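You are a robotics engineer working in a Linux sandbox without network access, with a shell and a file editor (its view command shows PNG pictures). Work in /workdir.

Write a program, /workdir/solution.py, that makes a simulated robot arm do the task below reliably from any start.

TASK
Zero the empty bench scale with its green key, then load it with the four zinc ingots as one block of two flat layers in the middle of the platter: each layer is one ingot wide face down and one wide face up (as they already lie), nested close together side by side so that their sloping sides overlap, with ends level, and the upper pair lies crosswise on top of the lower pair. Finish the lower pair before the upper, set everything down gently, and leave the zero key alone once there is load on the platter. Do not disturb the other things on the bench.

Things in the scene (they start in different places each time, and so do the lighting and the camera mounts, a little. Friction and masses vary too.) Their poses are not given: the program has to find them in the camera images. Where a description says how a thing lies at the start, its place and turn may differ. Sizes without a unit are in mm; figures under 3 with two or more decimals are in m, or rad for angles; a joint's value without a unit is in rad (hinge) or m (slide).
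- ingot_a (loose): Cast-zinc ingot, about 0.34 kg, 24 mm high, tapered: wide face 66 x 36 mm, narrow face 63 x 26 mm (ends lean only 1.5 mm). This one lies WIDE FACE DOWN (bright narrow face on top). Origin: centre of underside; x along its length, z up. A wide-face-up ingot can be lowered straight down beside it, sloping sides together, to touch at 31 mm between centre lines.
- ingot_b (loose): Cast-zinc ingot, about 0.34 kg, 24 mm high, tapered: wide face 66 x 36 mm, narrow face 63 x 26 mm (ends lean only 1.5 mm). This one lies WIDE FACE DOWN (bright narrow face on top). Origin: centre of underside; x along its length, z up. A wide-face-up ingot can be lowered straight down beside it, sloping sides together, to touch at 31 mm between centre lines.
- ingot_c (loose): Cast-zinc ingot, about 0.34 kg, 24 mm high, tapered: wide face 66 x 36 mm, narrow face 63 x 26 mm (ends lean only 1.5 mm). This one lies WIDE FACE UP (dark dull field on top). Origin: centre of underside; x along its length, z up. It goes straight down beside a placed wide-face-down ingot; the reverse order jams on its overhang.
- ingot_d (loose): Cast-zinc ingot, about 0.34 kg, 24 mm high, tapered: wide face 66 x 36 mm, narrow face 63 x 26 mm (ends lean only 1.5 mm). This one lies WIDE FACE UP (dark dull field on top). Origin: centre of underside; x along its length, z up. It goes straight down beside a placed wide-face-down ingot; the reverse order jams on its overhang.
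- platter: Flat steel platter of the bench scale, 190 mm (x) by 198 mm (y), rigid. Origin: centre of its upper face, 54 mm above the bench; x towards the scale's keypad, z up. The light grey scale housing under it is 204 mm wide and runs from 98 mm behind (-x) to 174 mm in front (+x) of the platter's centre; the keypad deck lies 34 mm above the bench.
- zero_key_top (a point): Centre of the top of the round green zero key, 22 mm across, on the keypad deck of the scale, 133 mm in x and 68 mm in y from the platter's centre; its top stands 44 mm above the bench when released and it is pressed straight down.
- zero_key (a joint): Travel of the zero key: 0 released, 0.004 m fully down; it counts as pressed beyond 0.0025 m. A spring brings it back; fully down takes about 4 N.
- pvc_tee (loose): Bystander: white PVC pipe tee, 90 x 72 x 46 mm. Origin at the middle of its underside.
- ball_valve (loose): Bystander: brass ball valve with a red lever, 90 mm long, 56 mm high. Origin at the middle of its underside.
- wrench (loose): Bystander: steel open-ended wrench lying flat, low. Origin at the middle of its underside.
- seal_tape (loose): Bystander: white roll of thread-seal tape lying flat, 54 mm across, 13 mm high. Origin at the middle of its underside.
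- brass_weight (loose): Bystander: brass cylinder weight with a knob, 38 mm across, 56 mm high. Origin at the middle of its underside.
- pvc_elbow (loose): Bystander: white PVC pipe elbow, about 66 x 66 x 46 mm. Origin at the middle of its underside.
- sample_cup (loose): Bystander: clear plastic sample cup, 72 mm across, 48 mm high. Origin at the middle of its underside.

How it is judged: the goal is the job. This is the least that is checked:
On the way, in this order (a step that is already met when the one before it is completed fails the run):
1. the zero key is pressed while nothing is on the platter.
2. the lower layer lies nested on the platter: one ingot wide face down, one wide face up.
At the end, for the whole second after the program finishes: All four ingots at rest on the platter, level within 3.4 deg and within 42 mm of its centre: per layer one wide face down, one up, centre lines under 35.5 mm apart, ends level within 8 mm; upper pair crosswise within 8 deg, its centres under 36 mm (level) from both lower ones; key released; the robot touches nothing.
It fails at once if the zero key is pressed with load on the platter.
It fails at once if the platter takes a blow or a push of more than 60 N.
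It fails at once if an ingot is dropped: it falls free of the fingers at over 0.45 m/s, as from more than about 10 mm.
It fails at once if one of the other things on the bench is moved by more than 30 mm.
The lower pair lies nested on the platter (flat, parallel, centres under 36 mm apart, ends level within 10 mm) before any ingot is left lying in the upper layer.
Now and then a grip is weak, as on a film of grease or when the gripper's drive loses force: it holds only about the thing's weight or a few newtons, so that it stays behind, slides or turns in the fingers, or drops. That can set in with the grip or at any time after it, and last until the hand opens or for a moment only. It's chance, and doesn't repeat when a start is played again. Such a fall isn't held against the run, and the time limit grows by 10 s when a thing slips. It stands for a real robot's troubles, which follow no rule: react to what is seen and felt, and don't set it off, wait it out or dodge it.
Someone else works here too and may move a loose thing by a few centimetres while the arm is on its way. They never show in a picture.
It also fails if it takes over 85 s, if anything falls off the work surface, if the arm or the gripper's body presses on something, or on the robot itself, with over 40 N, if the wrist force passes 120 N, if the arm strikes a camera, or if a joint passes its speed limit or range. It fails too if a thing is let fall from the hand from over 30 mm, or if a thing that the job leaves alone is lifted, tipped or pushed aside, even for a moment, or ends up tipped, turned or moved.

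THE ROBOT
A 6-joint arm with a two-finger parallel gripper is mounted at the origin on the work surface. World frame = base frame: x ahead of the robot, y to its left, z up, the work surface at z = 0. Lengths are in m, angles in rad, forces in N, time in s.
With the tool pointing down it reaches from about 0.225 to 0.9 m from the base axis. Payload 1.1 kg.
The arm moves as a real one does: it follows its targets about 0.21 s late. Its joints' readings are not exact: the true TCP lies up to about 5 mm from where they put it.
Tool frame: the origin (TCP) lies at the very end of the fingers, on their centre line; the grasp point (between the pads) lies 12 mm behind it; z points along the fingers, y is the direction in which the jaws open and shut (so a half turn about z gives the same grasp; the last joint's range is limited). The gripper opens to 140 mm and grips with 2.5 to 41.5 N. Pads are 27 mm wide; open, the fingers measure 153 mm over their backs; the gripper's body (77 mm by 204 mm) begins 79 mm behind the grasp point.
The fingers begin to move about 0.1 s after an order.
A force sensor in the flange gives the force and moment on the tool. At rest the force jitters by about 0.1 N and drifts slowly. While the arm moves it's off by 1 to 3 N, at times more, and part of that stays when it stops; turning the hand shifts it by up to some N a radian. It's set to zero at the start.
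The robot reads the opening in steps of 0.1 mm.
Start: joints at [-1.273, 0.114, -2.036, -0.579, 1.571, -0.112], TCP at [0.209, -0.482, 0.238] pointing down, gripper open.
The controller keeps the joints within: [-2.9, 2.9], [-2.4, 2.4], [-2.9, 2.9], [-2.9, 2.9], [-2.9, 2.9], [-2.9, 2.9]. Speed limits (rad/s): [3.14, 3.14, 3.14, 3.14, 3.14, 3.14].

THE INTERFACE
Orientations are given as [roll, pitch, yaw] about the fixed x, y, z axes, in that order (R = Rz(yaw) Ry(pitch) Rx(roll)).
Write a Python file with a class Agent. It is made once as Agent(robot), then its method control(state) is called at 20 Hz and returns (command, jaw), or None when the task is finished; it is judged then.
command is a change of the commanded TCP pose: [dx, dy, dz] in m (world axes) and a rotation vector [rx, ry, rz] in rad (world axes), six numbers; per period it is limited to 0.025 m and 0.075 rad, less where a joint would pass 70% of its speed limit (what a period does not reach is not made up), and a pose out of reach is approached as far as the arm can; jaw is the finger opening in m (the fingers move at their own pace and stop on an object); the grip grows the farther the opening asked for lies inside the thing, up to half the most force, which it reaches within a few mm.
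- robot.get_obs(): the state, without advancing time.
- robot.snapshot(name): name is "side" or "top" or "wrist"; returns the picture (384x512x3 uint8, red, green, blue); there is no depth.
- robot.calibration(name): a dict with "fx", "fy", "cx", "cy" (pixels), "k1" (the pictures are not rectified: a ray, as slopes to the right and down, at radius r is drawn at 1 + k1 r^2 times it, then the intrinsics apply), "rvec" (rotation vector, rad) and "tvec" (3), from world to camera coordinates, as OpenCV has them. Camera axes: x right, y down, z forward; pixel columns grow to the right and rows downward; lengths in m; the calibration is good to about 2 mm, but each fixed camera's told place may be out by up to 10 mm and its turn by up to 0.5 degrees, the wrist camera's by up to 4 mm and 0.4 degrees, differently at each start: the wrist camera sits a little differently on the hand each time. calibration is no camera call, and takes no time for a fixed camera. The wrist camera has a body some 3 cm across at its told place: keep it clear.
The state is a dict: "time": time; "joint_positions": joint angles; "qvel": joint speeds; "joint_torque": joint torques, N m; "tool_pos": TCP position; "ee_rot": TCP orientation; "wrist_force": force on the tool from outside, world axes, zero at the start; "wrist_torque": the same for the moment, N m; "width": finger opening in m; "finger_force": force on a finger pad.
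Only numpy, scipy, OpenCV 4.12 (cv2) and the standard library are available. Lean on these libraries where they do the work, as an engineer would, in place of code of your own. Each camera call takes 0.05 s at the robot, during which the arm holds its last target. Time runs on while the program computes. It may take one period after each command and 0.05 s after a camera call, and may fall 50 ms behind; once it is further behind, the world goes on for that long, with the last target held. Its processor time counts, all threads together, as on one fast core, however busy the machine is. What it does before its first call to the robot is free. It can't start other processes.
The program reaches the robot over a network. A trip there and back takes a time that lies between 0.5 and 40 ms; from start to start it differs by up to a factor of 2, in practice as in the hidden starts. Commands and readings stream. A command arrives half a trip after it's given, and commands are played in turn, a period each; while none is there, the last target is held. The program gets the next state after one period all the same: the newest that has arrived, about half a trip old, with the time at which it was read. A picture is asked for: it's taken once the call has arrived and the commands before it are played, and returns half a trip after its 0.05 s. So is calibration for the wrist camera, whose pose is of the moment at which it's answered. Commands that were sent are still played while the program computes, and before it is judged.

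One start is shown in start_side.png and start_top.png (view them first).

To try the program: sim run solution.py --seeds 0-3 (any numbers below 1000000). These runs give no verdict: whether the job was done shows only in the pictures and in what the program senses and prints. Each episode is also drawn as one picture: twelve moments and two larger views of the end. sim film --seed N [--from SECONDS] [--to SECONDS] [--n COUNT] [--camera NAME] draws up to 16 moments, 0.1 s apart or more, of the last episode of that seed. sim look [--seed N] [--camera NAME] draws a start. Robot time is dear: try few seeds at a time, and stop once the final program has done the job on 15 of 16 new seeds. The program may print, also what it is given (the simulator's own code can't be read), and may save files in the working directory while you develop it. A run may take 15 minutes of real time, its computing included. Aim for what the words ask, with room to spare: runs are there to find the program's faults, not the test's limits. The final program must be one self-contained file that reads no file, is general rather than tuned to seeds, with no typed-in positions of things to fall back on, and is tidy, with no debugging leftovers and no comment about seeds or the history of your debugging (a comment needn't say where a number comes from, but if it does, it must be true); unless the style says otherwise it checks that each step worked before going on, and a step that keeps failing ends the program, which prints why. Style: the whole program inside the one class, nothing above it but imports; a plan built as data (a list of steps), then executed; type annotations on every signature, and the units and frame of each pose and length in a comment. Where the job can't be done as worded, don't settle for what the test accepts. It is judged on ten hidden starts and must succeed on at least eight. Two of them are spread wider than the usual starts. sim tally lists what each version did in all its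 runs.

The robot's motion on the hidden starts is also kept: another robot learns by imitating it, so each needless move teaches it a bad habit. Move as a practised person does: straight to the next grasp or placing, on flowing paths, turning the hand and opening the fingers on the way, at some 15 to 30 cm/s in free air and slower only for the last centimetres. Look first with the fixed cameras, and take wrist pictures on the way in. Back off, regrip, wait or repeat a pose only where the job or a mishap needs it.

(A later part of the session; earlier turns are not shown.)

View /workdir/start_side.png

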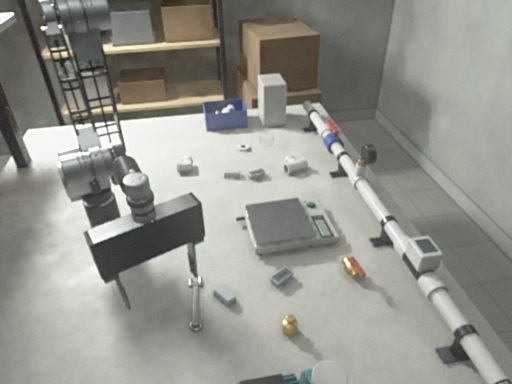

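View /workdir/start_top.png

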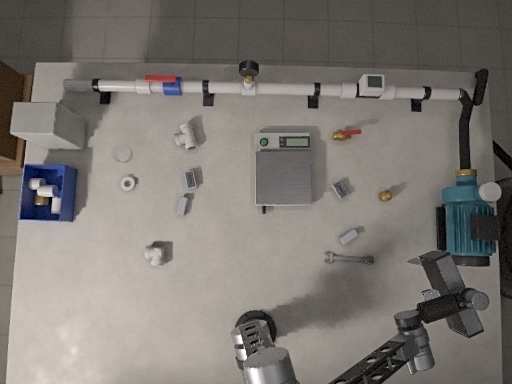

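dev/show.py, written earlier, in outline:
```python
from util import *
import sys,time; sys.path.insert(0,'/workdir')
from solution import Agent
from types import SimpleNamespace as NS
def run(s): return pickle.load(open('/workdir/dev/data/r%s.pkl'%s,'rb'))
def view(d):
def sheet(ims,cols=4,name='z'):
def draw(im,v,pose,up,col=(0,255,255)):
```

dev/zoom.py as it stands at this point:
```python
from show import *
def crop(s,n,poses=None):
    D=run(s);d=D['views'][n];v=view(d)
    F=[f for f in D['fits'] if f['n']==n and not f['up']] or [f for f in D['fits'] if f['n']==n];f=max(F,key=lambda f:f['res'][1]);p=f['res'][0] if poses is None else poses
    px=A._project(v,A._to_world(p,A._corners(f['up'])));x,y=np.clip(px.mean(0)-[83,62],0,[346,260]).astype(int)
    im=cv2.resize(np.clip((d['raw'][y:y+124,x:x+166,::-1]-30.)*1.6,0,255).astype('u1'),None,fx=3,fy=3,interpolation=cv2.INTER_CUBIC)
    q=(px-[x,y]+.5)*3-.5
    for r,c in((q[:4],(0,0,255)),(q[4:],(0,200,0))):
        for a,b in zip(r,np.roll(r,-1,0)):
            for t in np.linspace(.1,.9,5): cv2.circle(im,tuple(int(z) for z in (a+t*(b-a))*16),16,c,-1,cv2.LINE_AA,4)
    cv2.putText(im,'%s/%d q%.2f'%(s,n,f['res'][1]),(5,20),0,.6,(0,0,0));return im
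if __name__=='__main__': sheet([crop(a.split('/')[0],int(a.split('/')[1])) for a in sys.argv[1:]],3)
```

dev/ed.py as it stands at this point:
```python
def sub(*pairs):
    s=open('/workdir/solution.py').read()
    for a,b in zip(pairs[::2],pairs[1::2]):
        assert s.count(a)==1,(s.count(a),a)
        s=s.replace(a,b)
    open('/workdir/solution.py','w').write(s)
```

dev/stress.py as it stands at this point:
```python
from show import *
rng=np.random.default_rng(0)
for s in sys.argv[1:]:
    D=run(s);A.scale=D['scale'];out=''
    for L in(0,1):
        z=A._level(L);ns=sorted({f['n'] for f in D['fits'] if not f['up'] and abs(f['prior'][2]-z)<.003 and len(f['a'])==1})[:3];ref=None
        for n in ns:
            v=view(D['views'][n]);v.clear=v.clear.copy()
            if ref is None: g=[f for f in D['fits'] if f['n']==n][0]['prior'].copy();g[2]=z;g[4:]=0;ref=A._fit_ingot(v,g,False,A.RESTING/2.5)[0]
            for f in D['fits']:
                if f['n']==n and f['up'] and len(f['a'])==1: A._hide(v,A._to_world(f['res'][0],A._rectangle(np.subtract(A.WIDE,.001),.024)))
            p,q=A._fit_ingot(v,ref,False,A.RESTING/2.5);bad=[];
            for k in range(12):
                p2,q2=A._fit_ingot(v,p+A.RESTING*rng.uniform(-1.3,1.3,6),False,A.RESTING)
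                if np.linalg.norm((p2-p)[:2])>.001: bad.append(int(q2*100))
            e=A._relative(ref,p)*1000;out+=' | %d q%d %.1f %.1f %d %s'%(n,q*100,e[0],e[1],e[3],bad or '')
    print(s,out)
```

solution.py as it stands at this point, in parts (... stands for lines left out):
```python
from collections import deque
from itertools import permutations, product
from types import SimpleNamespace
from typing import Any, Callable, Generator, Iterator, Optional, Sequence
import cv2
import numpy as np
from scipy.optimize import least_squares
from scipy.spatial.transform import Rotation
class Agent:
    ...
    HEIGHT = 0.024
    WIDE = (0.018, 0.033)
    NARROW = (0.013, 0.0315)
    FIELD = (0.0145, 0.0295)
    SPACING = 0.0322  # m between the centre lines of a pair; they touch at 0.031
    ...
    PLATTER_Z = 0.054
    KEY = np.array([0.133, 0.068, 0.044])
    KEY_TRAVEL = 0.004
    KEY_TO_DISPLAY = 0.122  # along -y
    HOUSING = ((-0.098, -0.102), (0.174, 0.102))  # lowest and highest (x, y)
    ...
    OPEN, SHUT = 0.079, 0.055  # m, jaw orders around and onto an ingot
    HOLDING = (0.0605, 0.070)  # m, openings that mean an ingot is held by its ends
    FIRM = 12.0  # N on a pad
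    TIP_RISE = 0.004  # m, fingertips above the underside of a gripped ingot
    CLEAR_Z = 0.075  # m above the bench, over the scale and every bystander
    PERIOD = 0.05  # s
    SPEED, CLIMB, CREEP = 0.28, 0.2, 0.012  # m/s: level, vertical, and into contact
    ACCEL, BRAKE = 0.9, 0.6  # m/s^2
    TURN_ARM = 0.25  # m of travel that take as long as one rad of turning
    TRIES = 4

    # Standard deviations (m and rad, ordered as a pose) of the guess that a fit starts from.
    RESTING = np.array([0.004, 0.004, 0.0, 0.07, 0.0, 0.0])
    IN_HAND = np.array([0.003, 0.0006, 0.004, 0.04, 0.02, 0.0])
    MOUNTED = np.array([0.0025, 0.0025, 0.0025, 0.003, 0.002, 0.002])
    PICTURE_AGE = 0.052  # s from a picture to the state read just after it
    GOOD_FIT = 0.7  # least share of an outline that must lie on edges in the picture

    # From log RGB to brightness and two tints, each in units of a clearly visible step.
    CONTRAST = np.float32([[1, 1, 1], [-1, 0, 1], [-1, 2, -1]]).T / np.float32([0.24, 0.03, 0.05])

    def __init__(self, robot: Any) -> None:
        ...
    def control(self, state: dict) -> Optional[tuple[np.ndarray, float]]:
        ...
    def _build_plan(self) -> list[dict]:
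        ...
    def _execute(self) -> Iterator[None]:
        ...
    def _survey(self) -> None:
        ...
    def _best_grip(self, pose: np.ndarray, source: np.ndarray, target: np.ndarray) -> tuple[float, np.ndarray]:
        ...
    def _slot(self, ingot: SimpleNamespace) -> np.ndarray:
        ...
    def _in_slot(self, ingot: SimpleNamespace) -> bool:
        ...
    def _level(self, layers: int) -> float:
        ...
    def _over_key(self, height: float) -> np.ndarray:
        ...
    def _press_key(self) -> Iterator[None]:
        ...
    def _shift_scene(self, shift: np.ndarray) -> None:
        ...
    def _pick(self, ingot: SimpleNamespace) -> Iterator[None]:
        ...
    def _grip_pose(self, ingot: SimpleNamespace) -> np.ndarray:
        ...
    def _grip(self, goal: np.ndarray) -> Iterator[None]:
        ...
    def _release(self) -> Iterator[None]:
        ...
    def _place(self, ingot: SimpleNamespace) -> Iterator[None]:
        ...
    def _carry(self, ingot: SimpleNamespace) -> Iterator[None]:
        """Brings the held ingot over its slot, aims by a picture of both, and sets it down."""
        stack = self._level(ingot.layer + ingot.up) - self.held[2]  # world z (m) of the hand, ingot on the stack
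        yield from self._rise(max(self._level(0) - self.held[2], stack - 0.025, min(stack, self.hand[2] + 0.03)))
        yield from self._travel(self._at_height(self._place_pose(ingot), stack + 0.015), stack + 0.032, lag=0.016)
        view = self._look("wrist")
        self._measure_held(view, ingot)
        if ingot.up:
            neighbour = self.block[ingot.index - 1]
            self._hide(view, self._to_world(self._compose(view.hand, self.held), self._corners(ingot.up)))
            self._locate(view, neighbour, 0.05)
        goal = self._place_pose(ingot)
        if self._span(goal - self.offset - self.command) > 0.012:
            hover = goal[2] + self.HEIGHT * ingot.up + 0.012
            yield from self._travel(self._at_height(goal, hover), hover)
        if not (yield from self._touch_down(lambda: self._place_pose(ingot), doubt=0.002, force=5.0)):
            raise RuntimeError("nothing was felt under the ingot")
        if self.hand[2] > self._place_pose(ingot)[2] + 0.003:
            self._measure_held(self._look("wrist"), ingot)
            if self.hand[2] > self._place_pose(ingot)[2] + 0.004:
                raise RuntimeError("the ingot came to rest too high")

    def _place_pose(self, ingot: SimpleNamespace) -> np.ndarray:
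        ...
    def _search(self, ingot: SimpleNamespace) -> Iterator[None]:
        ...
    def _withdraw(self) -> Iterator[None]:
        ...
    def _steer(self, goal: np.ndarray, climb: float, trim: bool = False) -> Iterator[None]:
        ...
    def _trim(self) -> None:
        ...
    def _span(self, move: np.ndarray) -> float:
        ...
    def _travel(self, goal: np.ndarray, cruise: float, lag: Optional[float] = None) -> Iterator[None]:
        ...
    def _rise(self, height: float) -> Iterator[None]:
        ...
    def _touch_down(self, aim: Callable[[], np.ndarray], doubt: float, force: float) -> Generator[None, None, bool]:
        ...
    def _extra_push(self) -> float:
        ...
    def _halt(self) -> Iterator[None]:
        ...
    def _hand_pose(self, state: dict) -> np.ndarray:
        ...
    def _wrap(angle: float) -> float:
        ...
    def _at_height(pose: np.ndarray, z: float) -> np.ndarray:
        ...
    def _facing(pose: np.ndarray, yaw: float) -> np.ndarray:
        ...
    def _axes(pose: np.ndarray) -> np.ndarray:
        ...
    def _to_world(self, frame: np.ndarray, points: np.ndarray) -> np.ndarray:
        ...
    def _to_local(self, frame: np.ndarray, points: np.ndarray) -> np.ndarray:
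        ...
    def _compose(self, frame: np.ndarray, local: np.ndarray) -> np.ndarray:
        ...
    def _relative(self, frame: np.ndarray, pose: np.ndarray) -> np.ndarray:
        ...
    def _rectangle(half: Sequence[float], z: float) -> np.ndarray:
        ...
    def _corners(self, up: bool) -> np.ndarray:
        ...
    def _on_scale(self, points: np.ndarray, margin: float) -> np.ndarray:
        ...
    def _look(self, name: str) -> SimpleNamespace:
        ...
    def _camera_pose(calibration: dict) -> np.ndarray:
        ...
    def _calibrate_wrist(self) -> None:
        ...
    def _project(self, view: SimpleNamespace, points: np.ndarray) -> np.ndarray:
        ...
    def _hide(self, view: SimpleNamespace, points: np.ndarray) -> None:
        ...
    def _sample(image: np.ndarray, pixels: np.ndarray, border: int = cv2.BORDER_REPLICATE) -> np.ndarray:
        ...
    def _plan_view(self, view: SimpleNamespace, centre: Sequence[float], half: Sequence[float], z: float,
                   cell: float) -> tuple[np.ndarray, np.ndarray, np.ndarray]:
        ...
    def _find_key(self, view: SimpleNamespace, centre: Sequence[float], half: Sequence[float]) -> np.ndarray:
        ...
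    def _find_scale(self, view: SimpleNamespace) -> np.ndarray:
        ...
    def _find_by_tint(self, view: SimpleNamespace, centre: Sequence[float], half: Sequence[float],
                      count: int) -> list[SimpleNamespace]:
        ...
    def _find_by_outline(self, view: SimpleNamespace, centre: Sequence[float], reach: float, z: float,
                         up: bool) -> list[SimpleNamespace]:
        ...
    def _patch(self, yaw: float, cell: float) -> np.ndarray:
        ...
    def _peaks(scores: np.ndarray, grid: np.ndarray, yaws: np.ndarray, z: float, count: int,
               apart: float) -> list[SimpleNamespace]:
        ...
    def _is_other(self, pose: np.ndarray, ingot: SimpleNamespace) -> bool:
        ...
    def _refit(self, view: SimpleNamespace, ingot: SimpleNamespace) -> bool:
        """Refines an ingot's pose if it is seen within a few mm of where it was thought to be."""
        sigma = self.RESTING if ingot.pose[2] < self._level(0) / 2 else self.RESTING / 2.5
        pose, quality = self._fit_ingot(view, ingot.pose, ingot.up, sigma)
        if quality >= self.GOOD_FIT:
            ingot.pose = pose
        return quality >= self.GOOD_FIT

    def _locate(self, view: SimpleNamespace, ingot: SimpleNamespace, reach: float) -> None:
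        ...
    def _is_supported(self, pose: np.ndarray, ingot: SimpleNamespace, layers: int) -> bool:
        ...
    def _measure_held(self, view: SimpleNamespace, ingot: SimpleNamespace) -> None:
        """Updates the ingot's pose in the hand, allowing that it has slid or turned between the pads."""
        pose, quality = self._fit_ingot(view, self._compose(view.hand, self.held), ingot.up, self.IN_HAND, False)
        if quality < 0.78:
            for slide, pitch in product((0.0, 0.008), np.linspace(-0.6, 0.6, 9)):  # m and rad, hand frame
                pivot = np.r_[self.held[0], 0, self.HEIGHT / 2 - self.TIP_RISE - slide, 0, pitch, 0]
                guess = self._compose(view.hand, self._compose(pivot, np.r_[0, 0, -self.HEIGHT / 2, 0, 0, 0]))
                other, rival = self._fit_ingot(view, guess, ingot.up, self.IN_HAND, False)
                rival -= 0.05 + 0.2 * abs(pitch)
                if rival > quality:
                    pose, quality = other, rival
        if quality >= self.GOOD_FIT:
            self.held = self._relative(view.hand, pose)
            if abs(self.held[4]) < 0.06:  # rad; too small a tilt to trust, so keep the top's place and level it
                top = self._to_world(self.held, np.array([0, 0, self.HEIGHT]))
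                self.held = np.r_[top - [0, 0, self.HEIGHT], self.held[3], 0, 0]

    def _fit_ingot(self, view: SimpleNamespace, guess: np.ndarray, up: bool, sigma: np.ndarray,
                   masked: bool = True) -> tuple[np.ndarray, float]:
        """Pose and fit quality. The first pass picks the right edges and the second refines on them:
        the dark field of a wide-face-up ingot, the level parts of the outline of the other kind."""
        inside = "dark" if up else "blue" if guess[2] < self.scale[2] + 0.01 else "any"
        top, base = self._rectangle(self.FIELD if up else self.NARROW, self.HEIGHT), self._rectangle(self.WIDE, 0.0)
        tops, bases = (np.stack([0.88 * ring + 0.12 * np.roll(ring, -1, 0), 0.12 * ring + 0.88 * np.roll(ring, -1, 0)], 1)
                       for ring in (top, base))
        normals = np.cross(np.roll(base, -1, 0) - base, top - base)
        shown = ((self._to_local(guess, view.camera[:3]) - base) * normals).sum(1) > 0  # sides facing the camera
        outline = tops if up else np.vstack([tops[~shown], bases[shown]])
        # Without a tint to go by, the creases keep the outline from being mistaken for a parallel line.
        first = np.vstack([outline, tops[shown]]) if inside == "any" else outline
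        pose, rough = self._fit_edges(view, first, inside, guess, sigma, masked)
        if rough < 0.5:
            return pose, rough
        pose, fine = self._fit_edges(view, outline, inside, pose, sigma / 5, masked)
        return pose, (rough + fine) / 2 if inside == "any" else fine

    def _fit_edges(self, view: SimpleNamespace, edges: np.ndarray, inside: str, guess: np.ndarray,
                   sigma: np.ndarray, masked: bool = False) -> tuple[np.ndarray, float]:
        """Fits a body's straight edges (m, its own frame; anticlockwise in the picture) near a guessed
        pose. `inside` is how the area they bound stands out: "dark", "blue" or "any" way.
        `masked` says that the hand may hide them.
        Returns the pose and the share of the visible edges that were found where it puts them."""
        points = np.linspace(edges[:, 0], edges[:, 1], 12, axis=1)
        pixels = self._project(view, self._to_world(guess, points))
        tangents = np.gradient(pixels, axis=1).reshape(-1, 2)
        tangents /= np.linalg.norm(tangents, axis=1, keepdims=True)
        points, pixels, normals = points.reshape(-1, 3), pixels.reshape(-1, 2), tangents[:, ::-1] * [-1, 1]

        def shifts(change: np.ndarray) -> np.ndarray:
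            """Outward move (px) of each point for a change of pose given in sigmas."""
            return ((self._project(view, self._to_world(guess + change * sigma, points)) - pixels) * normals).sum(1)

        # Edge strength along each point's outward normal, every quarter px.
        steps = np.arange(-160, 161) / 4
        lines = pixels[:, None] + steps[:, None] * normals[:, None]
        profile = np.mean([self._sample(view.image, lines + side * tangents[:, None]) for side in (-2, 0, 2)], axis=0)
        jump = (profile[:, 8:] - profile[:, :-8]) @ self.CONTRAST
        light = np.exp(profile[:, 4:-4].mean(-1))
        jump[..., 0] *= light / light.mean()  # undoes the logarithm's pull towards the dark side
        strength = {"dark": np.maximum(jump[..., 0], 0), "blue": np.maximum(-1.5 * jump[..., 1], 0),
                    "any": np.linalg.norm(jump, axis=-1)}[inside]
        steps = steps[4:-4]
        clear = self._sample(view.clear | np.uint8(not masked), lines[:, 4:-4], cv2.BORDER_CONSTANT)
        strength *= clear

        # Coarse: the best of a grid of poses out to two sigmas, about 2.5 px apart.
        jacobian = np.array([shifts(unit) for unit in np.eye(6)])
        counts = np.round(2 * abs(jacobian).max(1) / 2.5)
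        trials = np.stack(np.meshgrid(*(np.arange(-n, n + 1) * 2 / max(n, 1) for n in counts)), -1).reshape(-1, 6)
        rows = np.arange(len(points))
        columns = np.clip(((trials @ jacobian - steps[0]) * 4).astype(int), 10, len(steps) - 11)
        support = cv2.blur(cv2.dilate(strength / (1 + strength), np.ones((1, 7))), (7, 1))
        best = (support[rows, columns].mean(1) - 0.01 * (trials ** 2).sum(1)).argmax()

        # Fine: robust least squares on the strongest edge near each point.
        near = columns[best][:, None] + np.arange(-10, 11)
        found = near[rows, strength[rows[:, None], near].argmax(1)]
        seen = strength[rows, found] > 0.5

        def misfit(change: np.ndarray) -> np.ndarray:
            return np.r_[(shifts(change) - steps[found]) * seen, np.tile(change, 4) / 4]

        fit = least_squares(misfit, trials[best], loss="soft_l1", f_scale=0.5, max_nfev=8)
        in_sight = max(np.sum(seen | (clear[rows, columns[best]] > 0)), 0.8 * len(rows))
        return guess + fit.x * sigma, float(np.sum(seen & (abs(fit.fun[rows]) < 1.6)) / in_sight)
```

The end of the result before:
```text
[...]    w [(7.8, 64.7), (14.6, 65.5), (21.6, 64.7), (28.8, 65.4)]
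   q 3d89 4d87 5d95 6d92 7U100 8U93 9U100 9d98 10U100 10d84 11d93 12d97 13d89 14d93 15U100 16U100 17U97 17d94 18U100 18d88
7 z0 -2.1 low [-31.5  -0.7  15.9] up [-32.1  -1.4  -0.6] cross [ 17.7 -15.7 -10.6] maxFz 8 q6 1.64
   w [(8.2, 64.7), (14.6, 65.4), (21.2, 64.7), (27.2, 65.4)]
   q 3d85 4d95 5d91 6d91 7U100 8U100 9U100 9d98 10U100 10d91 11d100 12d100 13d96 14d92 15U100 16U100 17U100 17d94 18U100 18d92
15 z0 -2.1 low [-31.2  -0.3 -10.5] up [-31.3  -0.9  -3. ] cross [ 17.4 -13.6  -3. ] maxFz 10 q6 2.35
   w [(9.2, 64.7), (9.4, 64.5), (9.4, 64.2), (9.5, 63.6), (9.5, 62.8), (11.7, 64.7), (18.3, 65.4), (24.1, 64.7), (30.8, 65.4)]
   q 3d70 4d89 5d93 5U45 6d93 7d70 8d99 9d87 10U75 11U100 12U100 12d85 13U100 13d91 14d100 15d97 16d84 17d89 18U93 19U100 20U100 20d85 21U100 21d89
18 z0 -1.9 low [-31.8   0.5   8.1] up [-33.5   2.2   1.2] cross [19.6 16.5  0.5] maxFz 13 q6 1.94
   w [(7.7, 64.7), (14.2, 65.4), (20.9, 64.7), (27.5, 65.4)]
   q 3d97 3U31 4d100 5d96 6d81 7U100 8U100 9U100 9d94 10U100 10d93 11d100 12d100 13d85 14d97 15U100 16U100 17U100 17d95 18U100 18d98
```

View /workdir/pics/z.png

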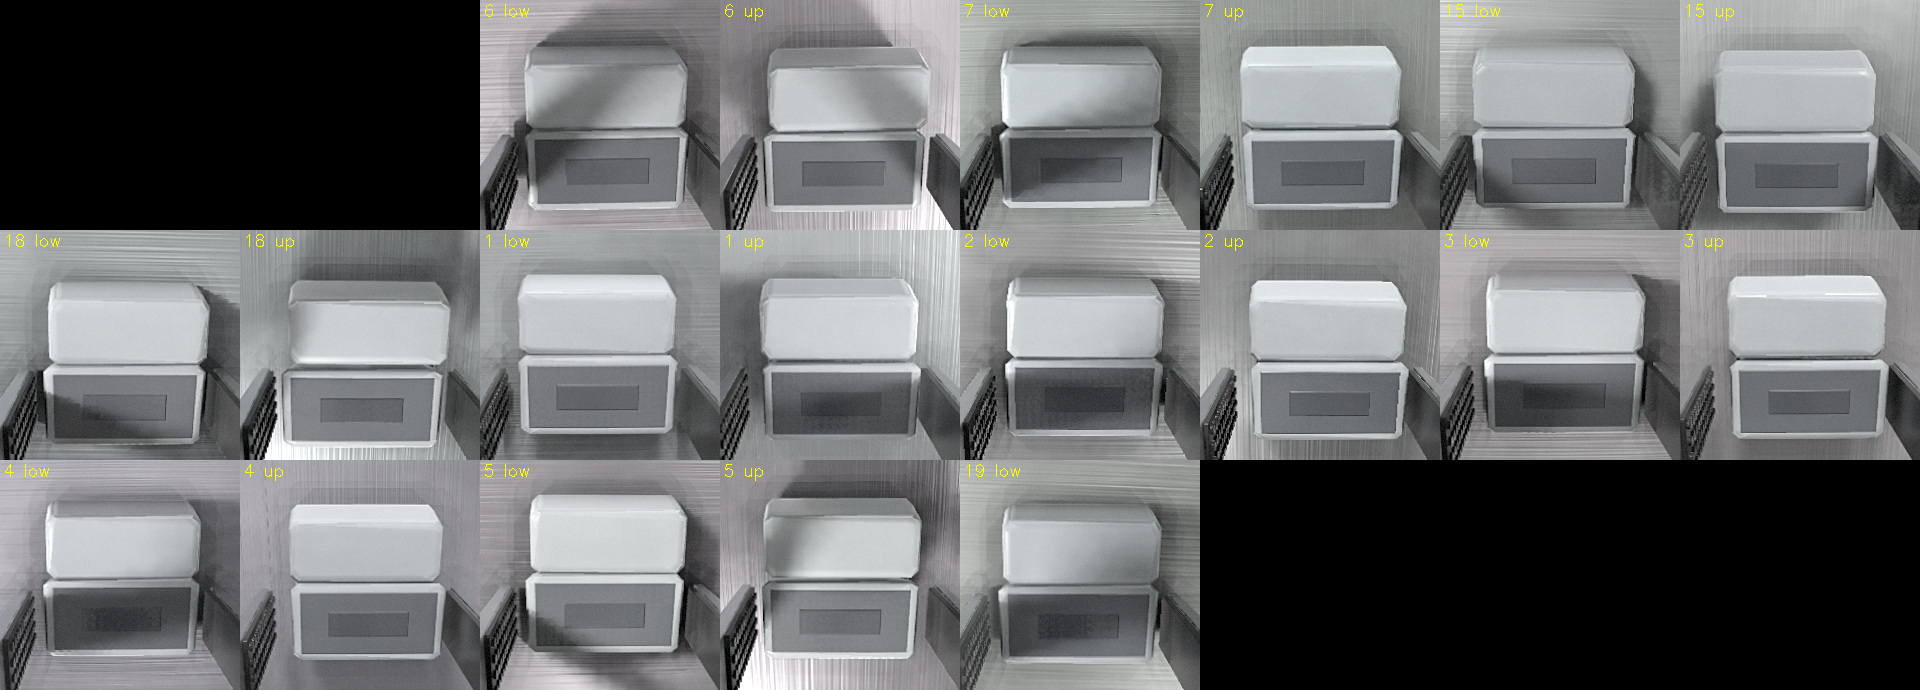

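```bash
cd /workdir/dev; python3 - <<'E' | cut -c1-170
from show import *
fits(0)
for st,c,j,o in run(0)['log']:
    if 17.2<st['time']<18.2 or 18.9<st['time']<19.4: print('%.3f'%st['time'],c[:3]*1000,st['tool_pos']*1000,np.round(st['wrist_force'],1),np.round(st['wrist_torque'],2),'%.2f %.2f'%(st['width']*1000,st['finger_force']),o[:2]*1000)
fits(15)
E
python3 zoom.py 0/6 0/9 0/10 0/11 15/3 15/7 15/10 15/8 6/8
```

View /workdir/pics/z.png

```text
3 6.0 D [519.5 175.6  -2.1  13.1] q0.85 d [-0.8 -1.7  0.  13.1  0.   0. ] hand [-16.2  18.6 -98.7  35.6]
4 6.4 D [519.4 176.   -2.1  27. ] q0.88 d [-0.   0.5  0.  13.8  0.   0. ] hand [ -2.2   1.4 -70.1  20. ]
5 9.2 D [ 535.1  -81.5   64.5 -245.8] q0.96 d [-0.5 -0.5 -1.1 -5.  14.3 -0. ] hand [ -0.3  -0.5 -14.6  -6.2]
6 10.3 D [ 539.2  -93.4   51.9 -251.8] q0.94 d [0.7 0.3 0.  1.4 0.  0. ] hand [  0.9  -0.2 -12.7  -4.6]
7 12.8 U [  460.1   436.     -2.1 -1059.9] q1.00 d [ -2.2  -2.4   0.  -12.7   0.    0. ] hand [ -27.5    7.5 -102.4  -54.6]
8 13.2 U [  460.4   435.     -2.1 -1059.2] q1.00 d [ 1.  -0.2  0.   0.7  0.   0. ] hand [ -2.   -1.7 -73.7  -6.7]
9 16.9 U [ 509.4  -73.3  103.3 -265.5] q0.98 d [  3.    0.3   4.5   3.8 -69.1   0. ] hand [ 3.   0.3 -0.8  3.8]
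9 16.9 D [ 539.7  -93.    51.9 -264.5] q0.88 d [  0.3   0.5   0.  -12.7   0.    0. ] hand [ 37.2 -10.6 -52.3   4.9]
10 18.0 U [ 510.   -85.1   57.2 -265.6] q0.96 d [ 0.2  0.   0.1 -0.9 -9.5 -0. ] hand [ 3.2  0.3 -0.7  2.8]
11 18.5 U [ 508.3  -84.7   83.5 -266.6] q0.98 d [-0.1  0.   0.  -0.8  5.2 -0. ] hand [ 3.1  0.4 -0.6  2.1]
11 18.5 D [ 539.8  -93.4   51.9 -252.3] q0.97 d [ 0.2 -0.4  0.  12.1  0.   0. ] hand [ 38.    0.3 -29.9  16.3]
12 19.3 U [ 510.4  -85.9   57.3 -250.4] q0.98 d [ 0.1  0.   0.1  1.1 -6.3  0. ] hand [ 3.3  0.4 -0.6  3.2]
13 19.8 U [ 508.5  -85.5   83.1 -252.4] q0.98 d [-0.  -0.   0.  -1.5  5.6 -0. ] hand [ 3.2  0.4 -0.6  1.6]
13 19.8 D [ 539.7  -93.5   51.9 -254.9] q0.96 d [-0.1 -0.   0.  -2.6  0.   0. ] hand [ 37.6   0.5 -29.3  -0.8]
14 20.6 U [ 510.4  -85.9   57.3 -254.4] q0.98 d [ 0.1 -0.  -0.   0.8 -7.5  0. ] hand [ 3.3  0.4 -0.6  2.4]
15 21.2 U [ 508.3  -85.3   82.9 -255.4] q0.98 d [-0.1  0.  -0.  -0.5  6.8 -0. ] hand [ 3.2  0.4 -0.6  1.9]
15 21.2 D [ 539.8  -93.5   51.9 -252.7] q0.96 d [ 0.1 -0.   0.   2.2  0.   0. ] hand [ 38.    0.5 -29.1   4.6]
16 22.0 U [ 510.4  -85.9   57.3 -251.3] q0.98 d [ 0.1  0.   0.   0.9 -5.8  0. ] hand [ 3.3  0.4 -0.6  2.8]
17.208 [505.4422 -83.5147  86.5506] [507.3818 -83.6971  94.8456] [-7.7 -1.8 -3.4] [-0.05  0.27  0.05] 65.38 20.75 [ 0.3181 -0.6881]
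17.258 [505.3984 -83.4858  81.9397] [506.966  -83.8227  93.0972] [-7.8 -2.2 -3.2] [-0.07  0.26  0.05] 65.38 20.75 [ 0.3181 -0.6881]
17.308 [505.3938 -83.4827  75.9397] [506.786  -83.8868  91.8429] [-8.3 -1.9 -2.9] [-0.07  0.24  0.06] 65.38 20.75 [ 0.3181 -0.6881]
17.358 [505.3937 -83.4827  70.0816] [506.8817 -83.985   90.7535] [-7.9 -2.3 -2.6] [-0.08  0.21  0.05] 65.38 20.75 [ 0.3181 -0.6881]
17.408 [505.2495 -83.4875  65.6881] [507.0934 -84.1406  89.0851] [-7.4 -2.4 -2.5] [-0.09  0.2   0.05] 65.38 20.75 [ 0.4692 -0.683 ]
17.458 [505.1269 -83.4886  62.3929] [506.9203 -84.1627  86.0899] [-7.8 -2.2 -2.4] [-0.1   0.21  0.05] 65.38 20.75 [ 0.59   -0.6821]
17.508 [505.0633 -83.4937  59.9215] [506.5539 -84.1332  81.8793] [-7.8 -2.1 -3.6] [-0.09  0.24  0.07] 65.38 20.75 [ 0.6499 -0.6769]
17.558 [504.9662 -83.4775  58.068 ] [506.7727 -84.2766  77.501 ] [-8.  -1.4 -3.8] [-0.08  0.18  0.07] 65.38 20.75 [ 0.7488 -0.6938]
17.608 [504.8939 -83.4568  56.6778] [506.5771 -84.32    72.9645] [-7.6 -1.  -3.1] [-0.07  0.17  0.08] 65.38 20.75 [ 0.8198 -0.7145]
17.658 [504.9008 -83.4495  55.6352] [506.0232 -84.2501  68.6985] [-8.3 -1.4 -2.8] [-0.07  0.19  0.08] 65.38 20.75 [ 0.8111 -0.7213]
17.708 [504.9681 -83.4539  54.8533] [505.5195 -84.1781  65.1278] [-8.4 -1.4 -2.8] [-0.04  0.18  0.07] 65.38 20.75 [ 0.7423 -0.7168]
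17.758 [505.0576 -83.463   54.2533] [505.2174 -84.1321  62.3486] [-8.2 -1.4 -2.9] [-0.06  0.2   0.07] 65.38 20.75 [ 0.6516 -0.7075]
17.808 [505.1404 -83.4693  53.6533] [505.1246 -84.1351  60.2767] [-7.8 -1.6 -2.6] [-0.04  0.19  0.06] 65.38 20.75 [ 0.5692 -0.7013]
17.858 [505.2036 -83.4712  53.0533] [505.1595 -84.1539  58.7357] [-7.6 -1.2 -3. ] [-0.06  0.18  0.07] 65.38 20.75 [ 0.5069 -0.6995]
17.908 [505.2036 -83.4712  57.1364] [505.9095 -84.3491  58.1364] [-8.  -1.2  4.8] [0.17 0.29 0.07] 65.38 20.75 [ 0.5069 -0.6995]
17.958 [505.2036 -83.4712  59.3864] [506.7661 -84.5927  58.0258] [-9.1 -1.4  8.3] [0.21 0.45 0.1 ] 65.38 20.75 [ 0.5069 -0.6995]
18.075 [505.2036 -83.4712  63.8864] [507.3765 -84.7565  58.0188] [-8.2 -1.4  6.8] [0.18 0.34 0.08] 65.38 20.75 [ 0.5069 -0.6995]
18.125 [505.2036 -83.4712  70.6364] [507.2274 -84.7249  58.0803] [-6.3 -1.7  2.7] [ 0.04 -0.08  0.04] 65.38 20.75 [ 0.5069 -0.6995]
18.175 [505.2036 -83.4712  79.6281] [506.4233 -84.511   58.1888] [-6.5 -2.  -0.3] [-0.01 -0.01  0.04] 65.38 20.75 [ 0.5069 -0.6995]
18.950 [505.1709 -84.33    56.8129] [506.0538 -84.8998  73.1042] [-7.5 -1.6 -3.3] [-0.08  0.17  0.06] 65.38 20.75 [ 0.3505 -0.6498]
19.000 [505.2396 -84.3502  55.7066] [505.4726 -84.832   68.6467] [-8.2 -2.7 -3. ] [-0.07  0.17  0.06] 65.38 20.75 [ 0.2801 -0.6292]
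19.050 [505.3281 -84.3696  54.8769] [505.1371 -84.8186  65.0619] [-7.3 -2.3 -2.9] [-0.08  0.14  0.04] 65.38 20.75 [ 0.1907 -0.6097]
19.100 [505.4032 -84.3817  54.2547] [505.0569 -84.854   62.3359] [-7.7 -1.7 -2.5] [-0.05  0.19  0.06] 65.38 20.75 [ 0.1163 -0.5979]
19.150 [505.4499 -84.3839  53.6547] [505.1354 -84.917   60.2937] [-7.7 -2.1 -2.7] [-0.08  0.16  0.06] 65.38 20.75 [ 0.0708 -0.596 ]
19.200 [505.4675 -84.3776  53.0547] [505.2818 -84.9824  58.7542] [-8.1 -1.6 -2.4] [-0.05  0.17  0.06] 65.38 20.75 [ 0.0538 -0.6024]
19.250 [505.4675 -84.3776  57.1861] [506.1523 -85.2127  58.1861] [-8.7 -1.3  5.6] [0.18 0.31 0.08] 65.38 20.75 [ 0.0538 -0.6024]
19.300 [505.4675 -84.3776  59.4361] [507.0714 -85.4689  58.089 ] [-10.   -1.5   8.1] [0.21 0.49 0.1 ] 65.38 20.75 [ 0.0538 -0.6024]
3 7.8 D [ 504.3 -383.5   -2.1 -696.6] q0.71 d [-2.1 -6.4  0.   1.6  0.   0. ] hand [  8.2 -32.2 -99.1 -20.5]
4 8.2 D [ 505.4 -381.6   -2.1 -691.2] q0.90 d [-0.4  2.2  0.   5.3  0.   0. ] hand [ -2.2  -0.8 -70.    4.1]
5 10.0 D [ 505.5 -380.7   -2.1 -698.2] q0.94 d [-1.9 -0.2  0.  -0.   0.   0. ] hand [  -0.9   -0.6 -103.1  -10.9]
5 10.0 U [ 511.  -386.1   -2.1 -683.5] q0.46 d [ 7.7 -0.6  0.  14.7  0.   0. ] hand [   6.8   -1.3 -103.1    3.7]
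6 10.0 D [ 505.8 -380.6   -2.1 -694.9] q0.94 d [0.2 0.2 0.  3.2 0.  0. ] hand [  -0.2   -0.4 -105.6   -7.8]
7 10.7 D [ 506.6 -381.3   -2.1 -685.3] q0.71 d [ 1.1 -0.   0.   9.6  0.   0. ] hand [  1.1   0.1 -72.6   9.9]
8 14.4 D [ 537.6  132.8   74.9 -247.2] q0.99 d [-0.7 -0.3  0.1 -9.7 19.4 -0. ] hand [-0.7 -0.3 -5.2 -9.6]
9 15.6 D [ 541.9  146.1   51.9 -219.1] q0.88 d [0.9 0.1 0.  8.  0.  0. ] hand [ 0.9 -0.2 -4.8 -1.7]
10 16.9 U [612.5 327.7  -2.1 195.2] q0.75 d [-2.5  0.1  0.  20.7  0.   0. ] hand [  10.1   23.7 -102.7   74.9]
11 17.3 U [612.6 326.1  -2.1 183.3] q1.00 d [ -0.2  -1.6   0.  -11.9   0.    0. ] hand [ -0.7  -0.6 -70.2  -5.3]
12 19.8 U [ 517.2  161.6   99.9 -200.5] q1.00 d [ 0.1 -0.5  0.7 -3.5 -1.8 -0. ] hand [ 0.5 -0.5 -4.5 -2.2]
12 19.8 D [ 541.3  145.4   51.9 -218.3] q0.86 d [-0.4 -0.8  0.   0.7  0.   0. ] hand [ 27.1 -11.8 -52.6 -20. ]
13 21.2 U [ 510.7  152.5   51.9 -217.5] q1.00 d [0.1 0.2 0.  0.8 0.  0. ] hand [ 0.7 -0.3 -4.9 -1.4]
13 21.2 D [ 541.3  146.4   51.9 -207.1] q0.91 d [-0.2  1.   0.  11.3  0.   0. ] hand [31.9  0.3 -5.   9.1]
14 22.7 D [373.8 222.4  -2.1 846.4] q1.00 d [ -3.5  -1.4   0.  -26.2   0.    0. ] hand [ -10.4   15.5 -102.8   96. ]
15 23.1 D [375.5 221.9  -2.1 831.6] q0.98 d [  0.7  -1.6   0.  -14.8   0.    0. ] hand [ -1.8  -0.  -71.8 -15.1]
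16 25.6 D [ 519.   167.    95.5 1328.8] q0.84 d [-0.  -0.5 -0.3  5.4 32.  -0. ] hand [ 0.3 -0.5 -5.8  7.4]
17 26.9 D [ 530.5  165.1   75.9 1365.7] q0.90 d [ 0.2 -0.9  0.   8.2  0.   0. ] hand [ 1.3 -1.2 -4.5 15.7]
18 29.2 U [ 373.2 -301.5   -2.1 1496.6] q0.94 d [  0.5   1.8   0.  -74.2   0.    0. ] hand [ -23.9   11.1 -123.3  -59.6]
19 29.7 U [ 373.8 -300.1   -2.1 1488.9] q1.00 d [ 1.4 -0.5  0.  -7.8  0.   0. ] hand [  1.9   0.7 -70.9 -17.6]
20 33.3 U [ 518.5  120.8  123.9 1373.8] q1.00 d [-0.1 -0.4  1.5  2.5 -0.5  0. ] hand [-0.6 -0.4 -3.9  2.2]
20 33.3 D [ 530.5  167.1   75.9 1353.8] q0.86 d [  1.9   0.4   0.  -11.9   0.    0. ] hand [ 47.   -3.1 -52.  -17.8]
21 34.7 U [ 524.8  135.5   75.9 1350.3] q1.00 d [-0.1 -0.8  0.  -3.4  0.   0. ] hand [-0.9 -1.2 -4.5 -1.1]
21 34.7 D [ 530.7  166.3   75.9 1353.2] q0.89 d [-0.7 -0.3  0.  -0.6  0.   0. ] hand [30.4 -0.3 -4.5  1.8]
```

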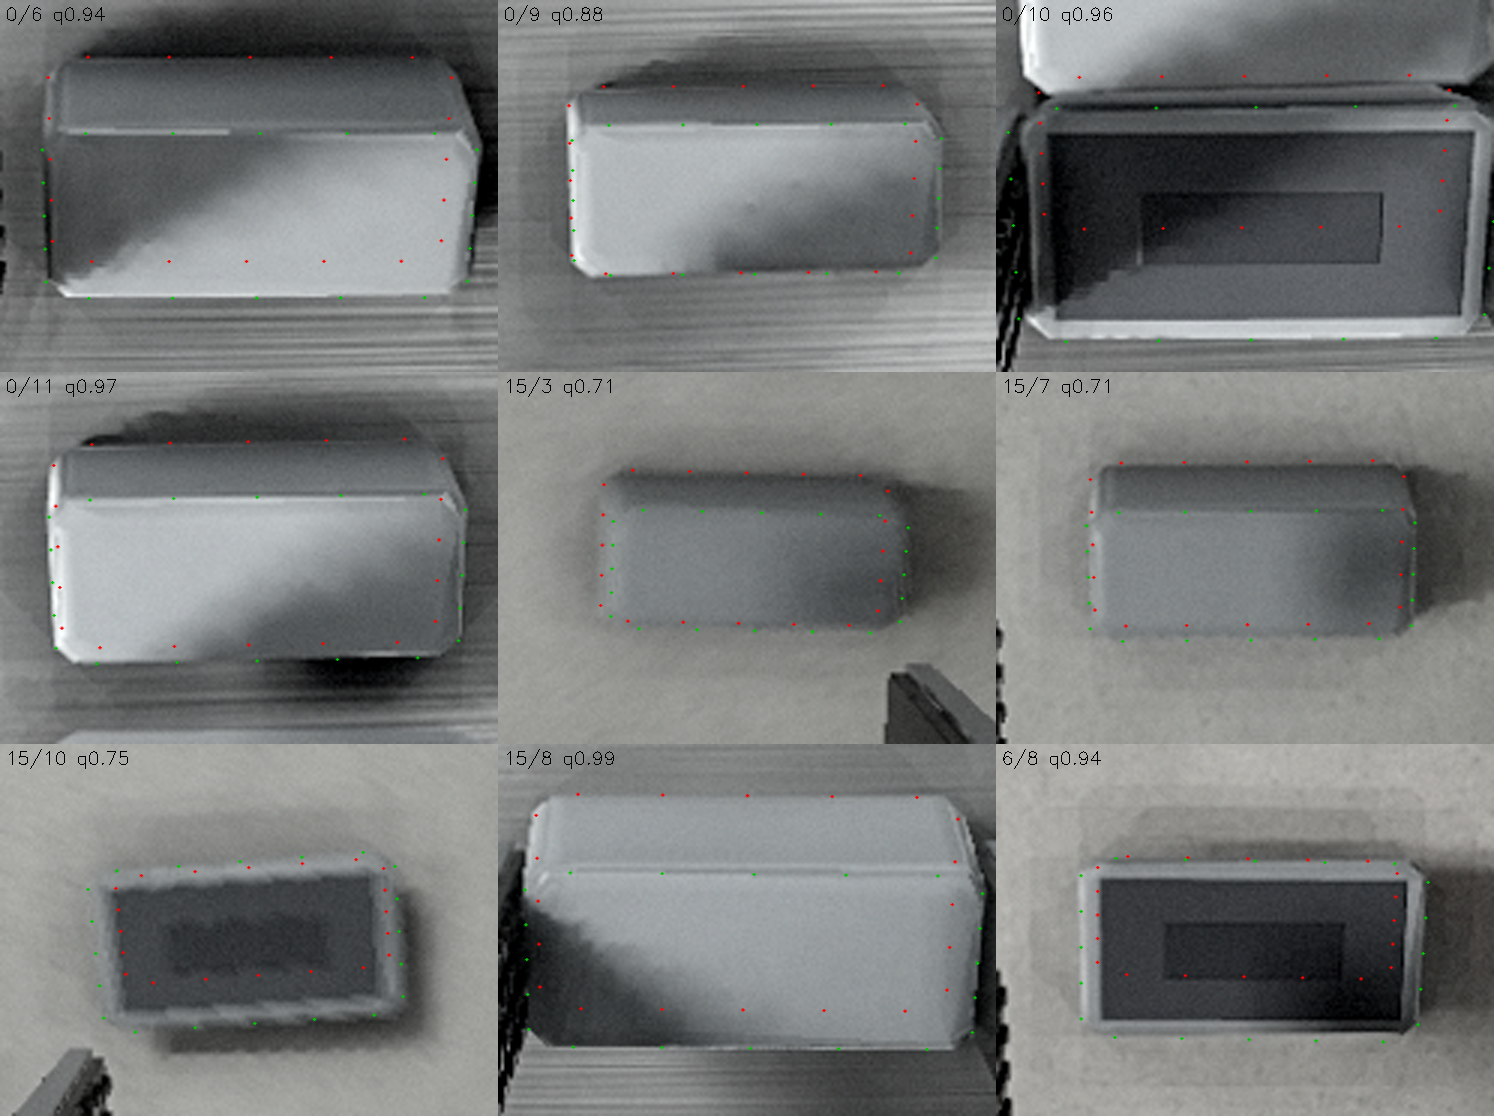

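```bash
cd /workdir/dev; python3 - <<'E'
from ed import sub
s=open('../solution.py').read()
a=s.index('        """Updates the ingot\'s pose in the hand');b=s.index('    def _fit_ingot')
sub(s[a:b],'''        """Updates the ingot's pose in the hand. It is taken to have slid down, or turned between
        the pads, only as far as that explains the picture clearly better."""
        middle = self._compose(self.held, np.r_[0, 0, self.HEIGHT / 2, 0, 0, 0])
        slides = (0.0, 0.004, 0.008, 0.012) if ingot.up else (0.0,)  # m; the other kind's shows in the opening
        best = 0.6
        for pitch, slide in product(sorted(np.linspace(-0.75, 0.75, 11), key=abs), slides):
            doubt = 0.08 * (slide > 0) + 0.15 * (abs(pitch) > 0.01)
            if best >= 0.92 - doubt:
                continue
            guess = self._compose(middle + [0, 0, -slide, 0, pitch, 0], np.r_[0, 0, -self.HEIGHT / 2, 0, 0, 0])
            pose, quality = self._fit_ingot(view, self._compose(view.hand, guess), ingot.up, self.RESTING / 2.5, False)
            if quality - doubt > best:
                best, self.held = quality - doubt, np.r_[self._relative(view.hand, pose)[:4], guess[4:]]

''',
"    IN_HAND = np.array([0.003, 0.0006, 0.004, 0.04, 0.02, 0.0])\n","",
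"""        if self.hand[2] > self._place_pose(ingot)[2] + 0.003:
            self._measure_held(self._look("wrist"), ingot)
            if self.hand[2] > self._place_pose(ingot)[2] + 0.004:
""","""        if self.hand[2] > self._place_pose(ingot)[2] + 0.005:
            self._measure_held(self._look("wrist"), ingot)
            if self.hand[2] > self._place_pose(ingot)[2] + 0.005:
""",
"for side in (-2, 0, 2)]","for side in (-3, -1, 1, 3)]",
"""        light = np.exp(profile""","""        jump[..., 1:] = 1.2 * cv2.blur(jump[..., 1:], (11, 1))  # tint edges are soft and noisy
        light = np.exp(profile""",
"< 1.6)) / in_sight","< 1.8)) / in_sight",
"lag=0.035","lag=0.03",
"""        sigma = self.RESTING if ingot.pose[2] < self._level(0) / 2 else self.RESTING / 2.5
        pose, quality = self._fit_ingot(view, ingot.pose, ingot.up, sigma)
        if quality >= self.GOOD_FIT:
            ingot.pose = pose
        return quality >= self.GOOD_FIT
""","""        on_bench = ingot.pose[2] < self._level(0) / 2  # where there are few other edges to mistake for it
        pose, quality = self._fit_ingot(view, ingot.pose, ingot.up, self.RESTING if on_bench else self.RESTING / 2.5)
        seen = quality >= self.GOOD_FIT - 0.08 * on_bench
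        if seen:
            ingot.pose = pose
        return seen
""")
E
python3 - <<'E'
from show import *
for s in (0,1,2,3,4,5,6,7,15,18):
    D=run(s);A.scale=D['scale'];o='';seen=set()
    for f in D['fits']:
        if len(f['a'])==2 and f['n'] not in seen:
            seen.add(f['n']);v=view(D['views'][f['n']]);A.held=A._relative(v.hand,f['prior']);h=A.held.copy();t=time.time()
            if s==0 and f['n']>9: continue
            q=A._fit_ingot(v,f['prior'],f['up'],A.RESTING/2.5,False)[1];t=time.time()
            A._measure_held(v,NS(up=f['up']));o+=' | %s q%d %s %dms'%('dU'[f['up']],q*100,np.round((A.held-h)[:5]*1000,1).tolist(),(time.time()-t)*1000)
    print(s,o)
    print('     bench',[int(100*A._fit_ingot(view(D['views'][f['n']]),f['prior'],f['up'],A.RESTING)[1]) for f in D['fits'] if f['prior'][2]<.01])
E
python3 stress.py 1 2 3 4 5 6 7 15 18 19
```

```text
0  | d q99 [-0.0, -0.4, -0.0, -2.5, 0.0] 18ms | U q100 [-0.6, -0.9, 0.0, 3.2, 0.0] 15ms
     bench [93, 95, 100, 100]
1  | d q100 [0.5, -0.4, -0.0, -1.1, 0.0] 17ms | U q100 [-0.2, -0.5, 0.0, 4.0, 0.0] 16ms | d q96 [0.9, -0.5, -0.0, 8.2, 0.0] 17ms | U q100 [0.0, -0.5, -0.0, 0.1, 0.0] 16ms
     bench [95, 100, 100, 100, 100, 100, 100, 100]
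2  | d q98 [0.1, -0.3, -0.0, -18.0, 0.0] 15ms | U q100 [0.2, -0.5, -0.0, -2.0, 0.0] 15ms | d q98 [-0.3, -0.3, 0.0, 7.2, 0.0] 17ms | U q100 [-0.2, -0.5, 0.0, 6.5, 0.0] 15ms
     bench [100, 100, 100, 100, 37, 100, 100, 100, 18, 100, 100, 100, 100]
3  | d q93 [0.7, -0.4, -0.0, 3.1, 0.0] 22ms | U q100 [-0.1, -0.7, 0.0, -2.4, 0.0] 13ms | d q98 [0.8, -0.6, -0.0, -3.1, 0.0] 14ms | U q100 [-0.3, -0.7, 0.0, 7.1, 0.0] 12ms
     bench [35, 97, 16, 100, 100, 100, 100, 97, 100, 100]
4  | d q86 [0.6, -0.3, -0.0, -2.9, 0.0] 14ms | U q100 [-0.3, -0.5, 0.0, -0.2, 0.0] 13ms | d q99 [0.4, -0.4, -0.0, 1.9, 0.0] 14ms | U q100 [-0.4, -0.5, 0.0, -2.3, 0.0] 13ms
     bench [100, 100, 100, 100, 100, 100, 100, 100]
5  | d q96 [0.8, -0.2, -0.0, 3.9, 0.0] 15ms | U q100 [0.3, -0.6, -0.0, 0.1, 0.0] 14ms | d q99 [0.3, -0.4, -0.0, 2.9, 0.0] 15ms | U q100 [0.1, -0.7, -0.0, 2.0, 0.0] 16ms
     bench [100, 100, 100, 100, 100, 100, 100, 100]
6  | d q95 [-0.2, -0.3, 0.0, 13.9, 0.0] 14ms | U q100 [0.2, -0.7, -0.0, 15.8, 0.0] 14ms | d q91 [0.3, -0.8, -0.0, 3.2, 0.0] 15ms | U q97 [0.1, -0.6, -0.0, 3.6, 0.0] 14ms
     bench [100, 95, 100, 93, 93, 100, 100, 100]
7  | d q92 [0.3, -0.2, -0.0, 5.1, 0.0] 14ms | U q100 [-0.0, -0.5, -0.0, 6.6, 0.0] 13ms | d q98 [0.5, -0.3, -0.0, 0.2, 0.0] 16ms | U q100 [-0.1, -0.4, -0.0, 2.2, 0.0] 13ms
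     bench [95, 100, 100, 100, 100, 100, 100, 100]
15  | d q99 [-0.5, -0.3, 0.0, -12.2, 0.0] 13ms | U q100 [-0.2, -0.6, 0.0, -3.8, 0.0] 12ms | d q86 [0.5, -0.5, 0.0, 3.3, 0.0] 13ms | U q100 [-0.8, -0.5, 0.0, 3.8, 0.0] 13ms
     bench [87, 93, 100, 47, 97, 89, 81, 100, 100, 100, 93, 100]
18  | d q96 [0.1, -0.3, -0.0, -2.3, 0.0] 13ms | U q100 [-0.6, -0.6, 0.0, -6.5, 0.0] 13ms | d q84 [-0.6, -0.4, 0.0, 2.4, 0.0] 13ms | U q100 [-0.6, -0.6, 0.0, -6.5, 0.0] 13ms
     bench [0, 100, 29, 16, 0, 100, 100, 100, 100, 100, 100, 100]
1  | 6 q98 0.0 -0.0 1  | 9 q95 -0.3 -0.1 2  | 10 q98 0.8 0.1 -5  | 14 q97 0.0 0.1 0  | 17 q100 0.1 0.3 -4  | 18 q93 0.6 0.0 -3 
2  | 6 q85 -0.0 -0.0 0  | 9 q99 0.7 0.2 3  | 10 q97 1.7 0.6 1  | 17 q94 0.0 -0.0 -1  | 20 q91 1.0 0.5 8  | 21 q94 0.3 0.1 4 
3  | 6 q92 0.0 -0.0 0  | 9 q71 0.0 0.3 -5 [80] | 10 q73 0.5 0.2 11 [72, 85, 80, 81, 79, 84, 81, 79] | 14 q94 0.0 -0.0 1  | 17 q98 -0.3 0.5 9  | 18 q82 -0.6 -0.0 11 
4  | 6 q87 -0.0 -0.0 0  | 9 q97 -0.5 0.1 18  | 10 q89 0.2 0.4 26  | 14 q89 -0.0 0.0 1  | 17 q95 0.6 0.4 4  | 18 q96 0.0 0.2 0 
5  | 6 q93 0.0 -0.0 1  | 9 q95 0.3 0.9 -9  | 10 q83 1.0 0.3 -21  | 14 q99 0.0 -0.0 0  | 17 q96 -0.2 -1.0 -7  | 18 q98 0.2 -0.3 0 
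6  | 6 q98 -0.0 0.0 0  | 9 q97 0.8 0.2 6  | 10 q85 1.2 0.2 2  | 14 q93 -0.0 0.0 0  | 17 q95 1.0 0.8 -16  | 18 q95 0.8 0.9 -5 
7  | 6 q98 -0.0 0.0 0  | 9 q98 0.1 -0.0 3  | 10 q92 0.7 0.1 -18  | 14 q92 -0.0 -0.0 0  | 17 q97 0.2 0.5 -1  | 18 q96 -0.2 0.3 -3 
15  | 9 q76 -0.1 -0.0 15  | 12 q85 -0.3 -0.8 4  | 13 q78 0.3 0.2 -9  | 17 q92 -0.0 -0.0 0  | 20 q90 1.9 0.4 -11  | 21 q87 1.1 0.1 -8 
18  | 6 q84 -0.0 -0.0 1  | 9 q97 1.1 0.5 -4  | 10 q94 1.9 0.3 0  | 14 q98 0.0 0.0 0  | 17 q95 0.6 0.5 -2  | 18 q94 0.8 0.3 0 
19  | 8 q95 -0.0 0.0 0  | 11 q85 1.0 1.2 0  | 12 q77 2.2 0.4 -1  | 16 q84 -0.0 0.0 -1  | 19 q87 -0.1 0.2 3  | 20 q71 -0.6 -0.1 1
```

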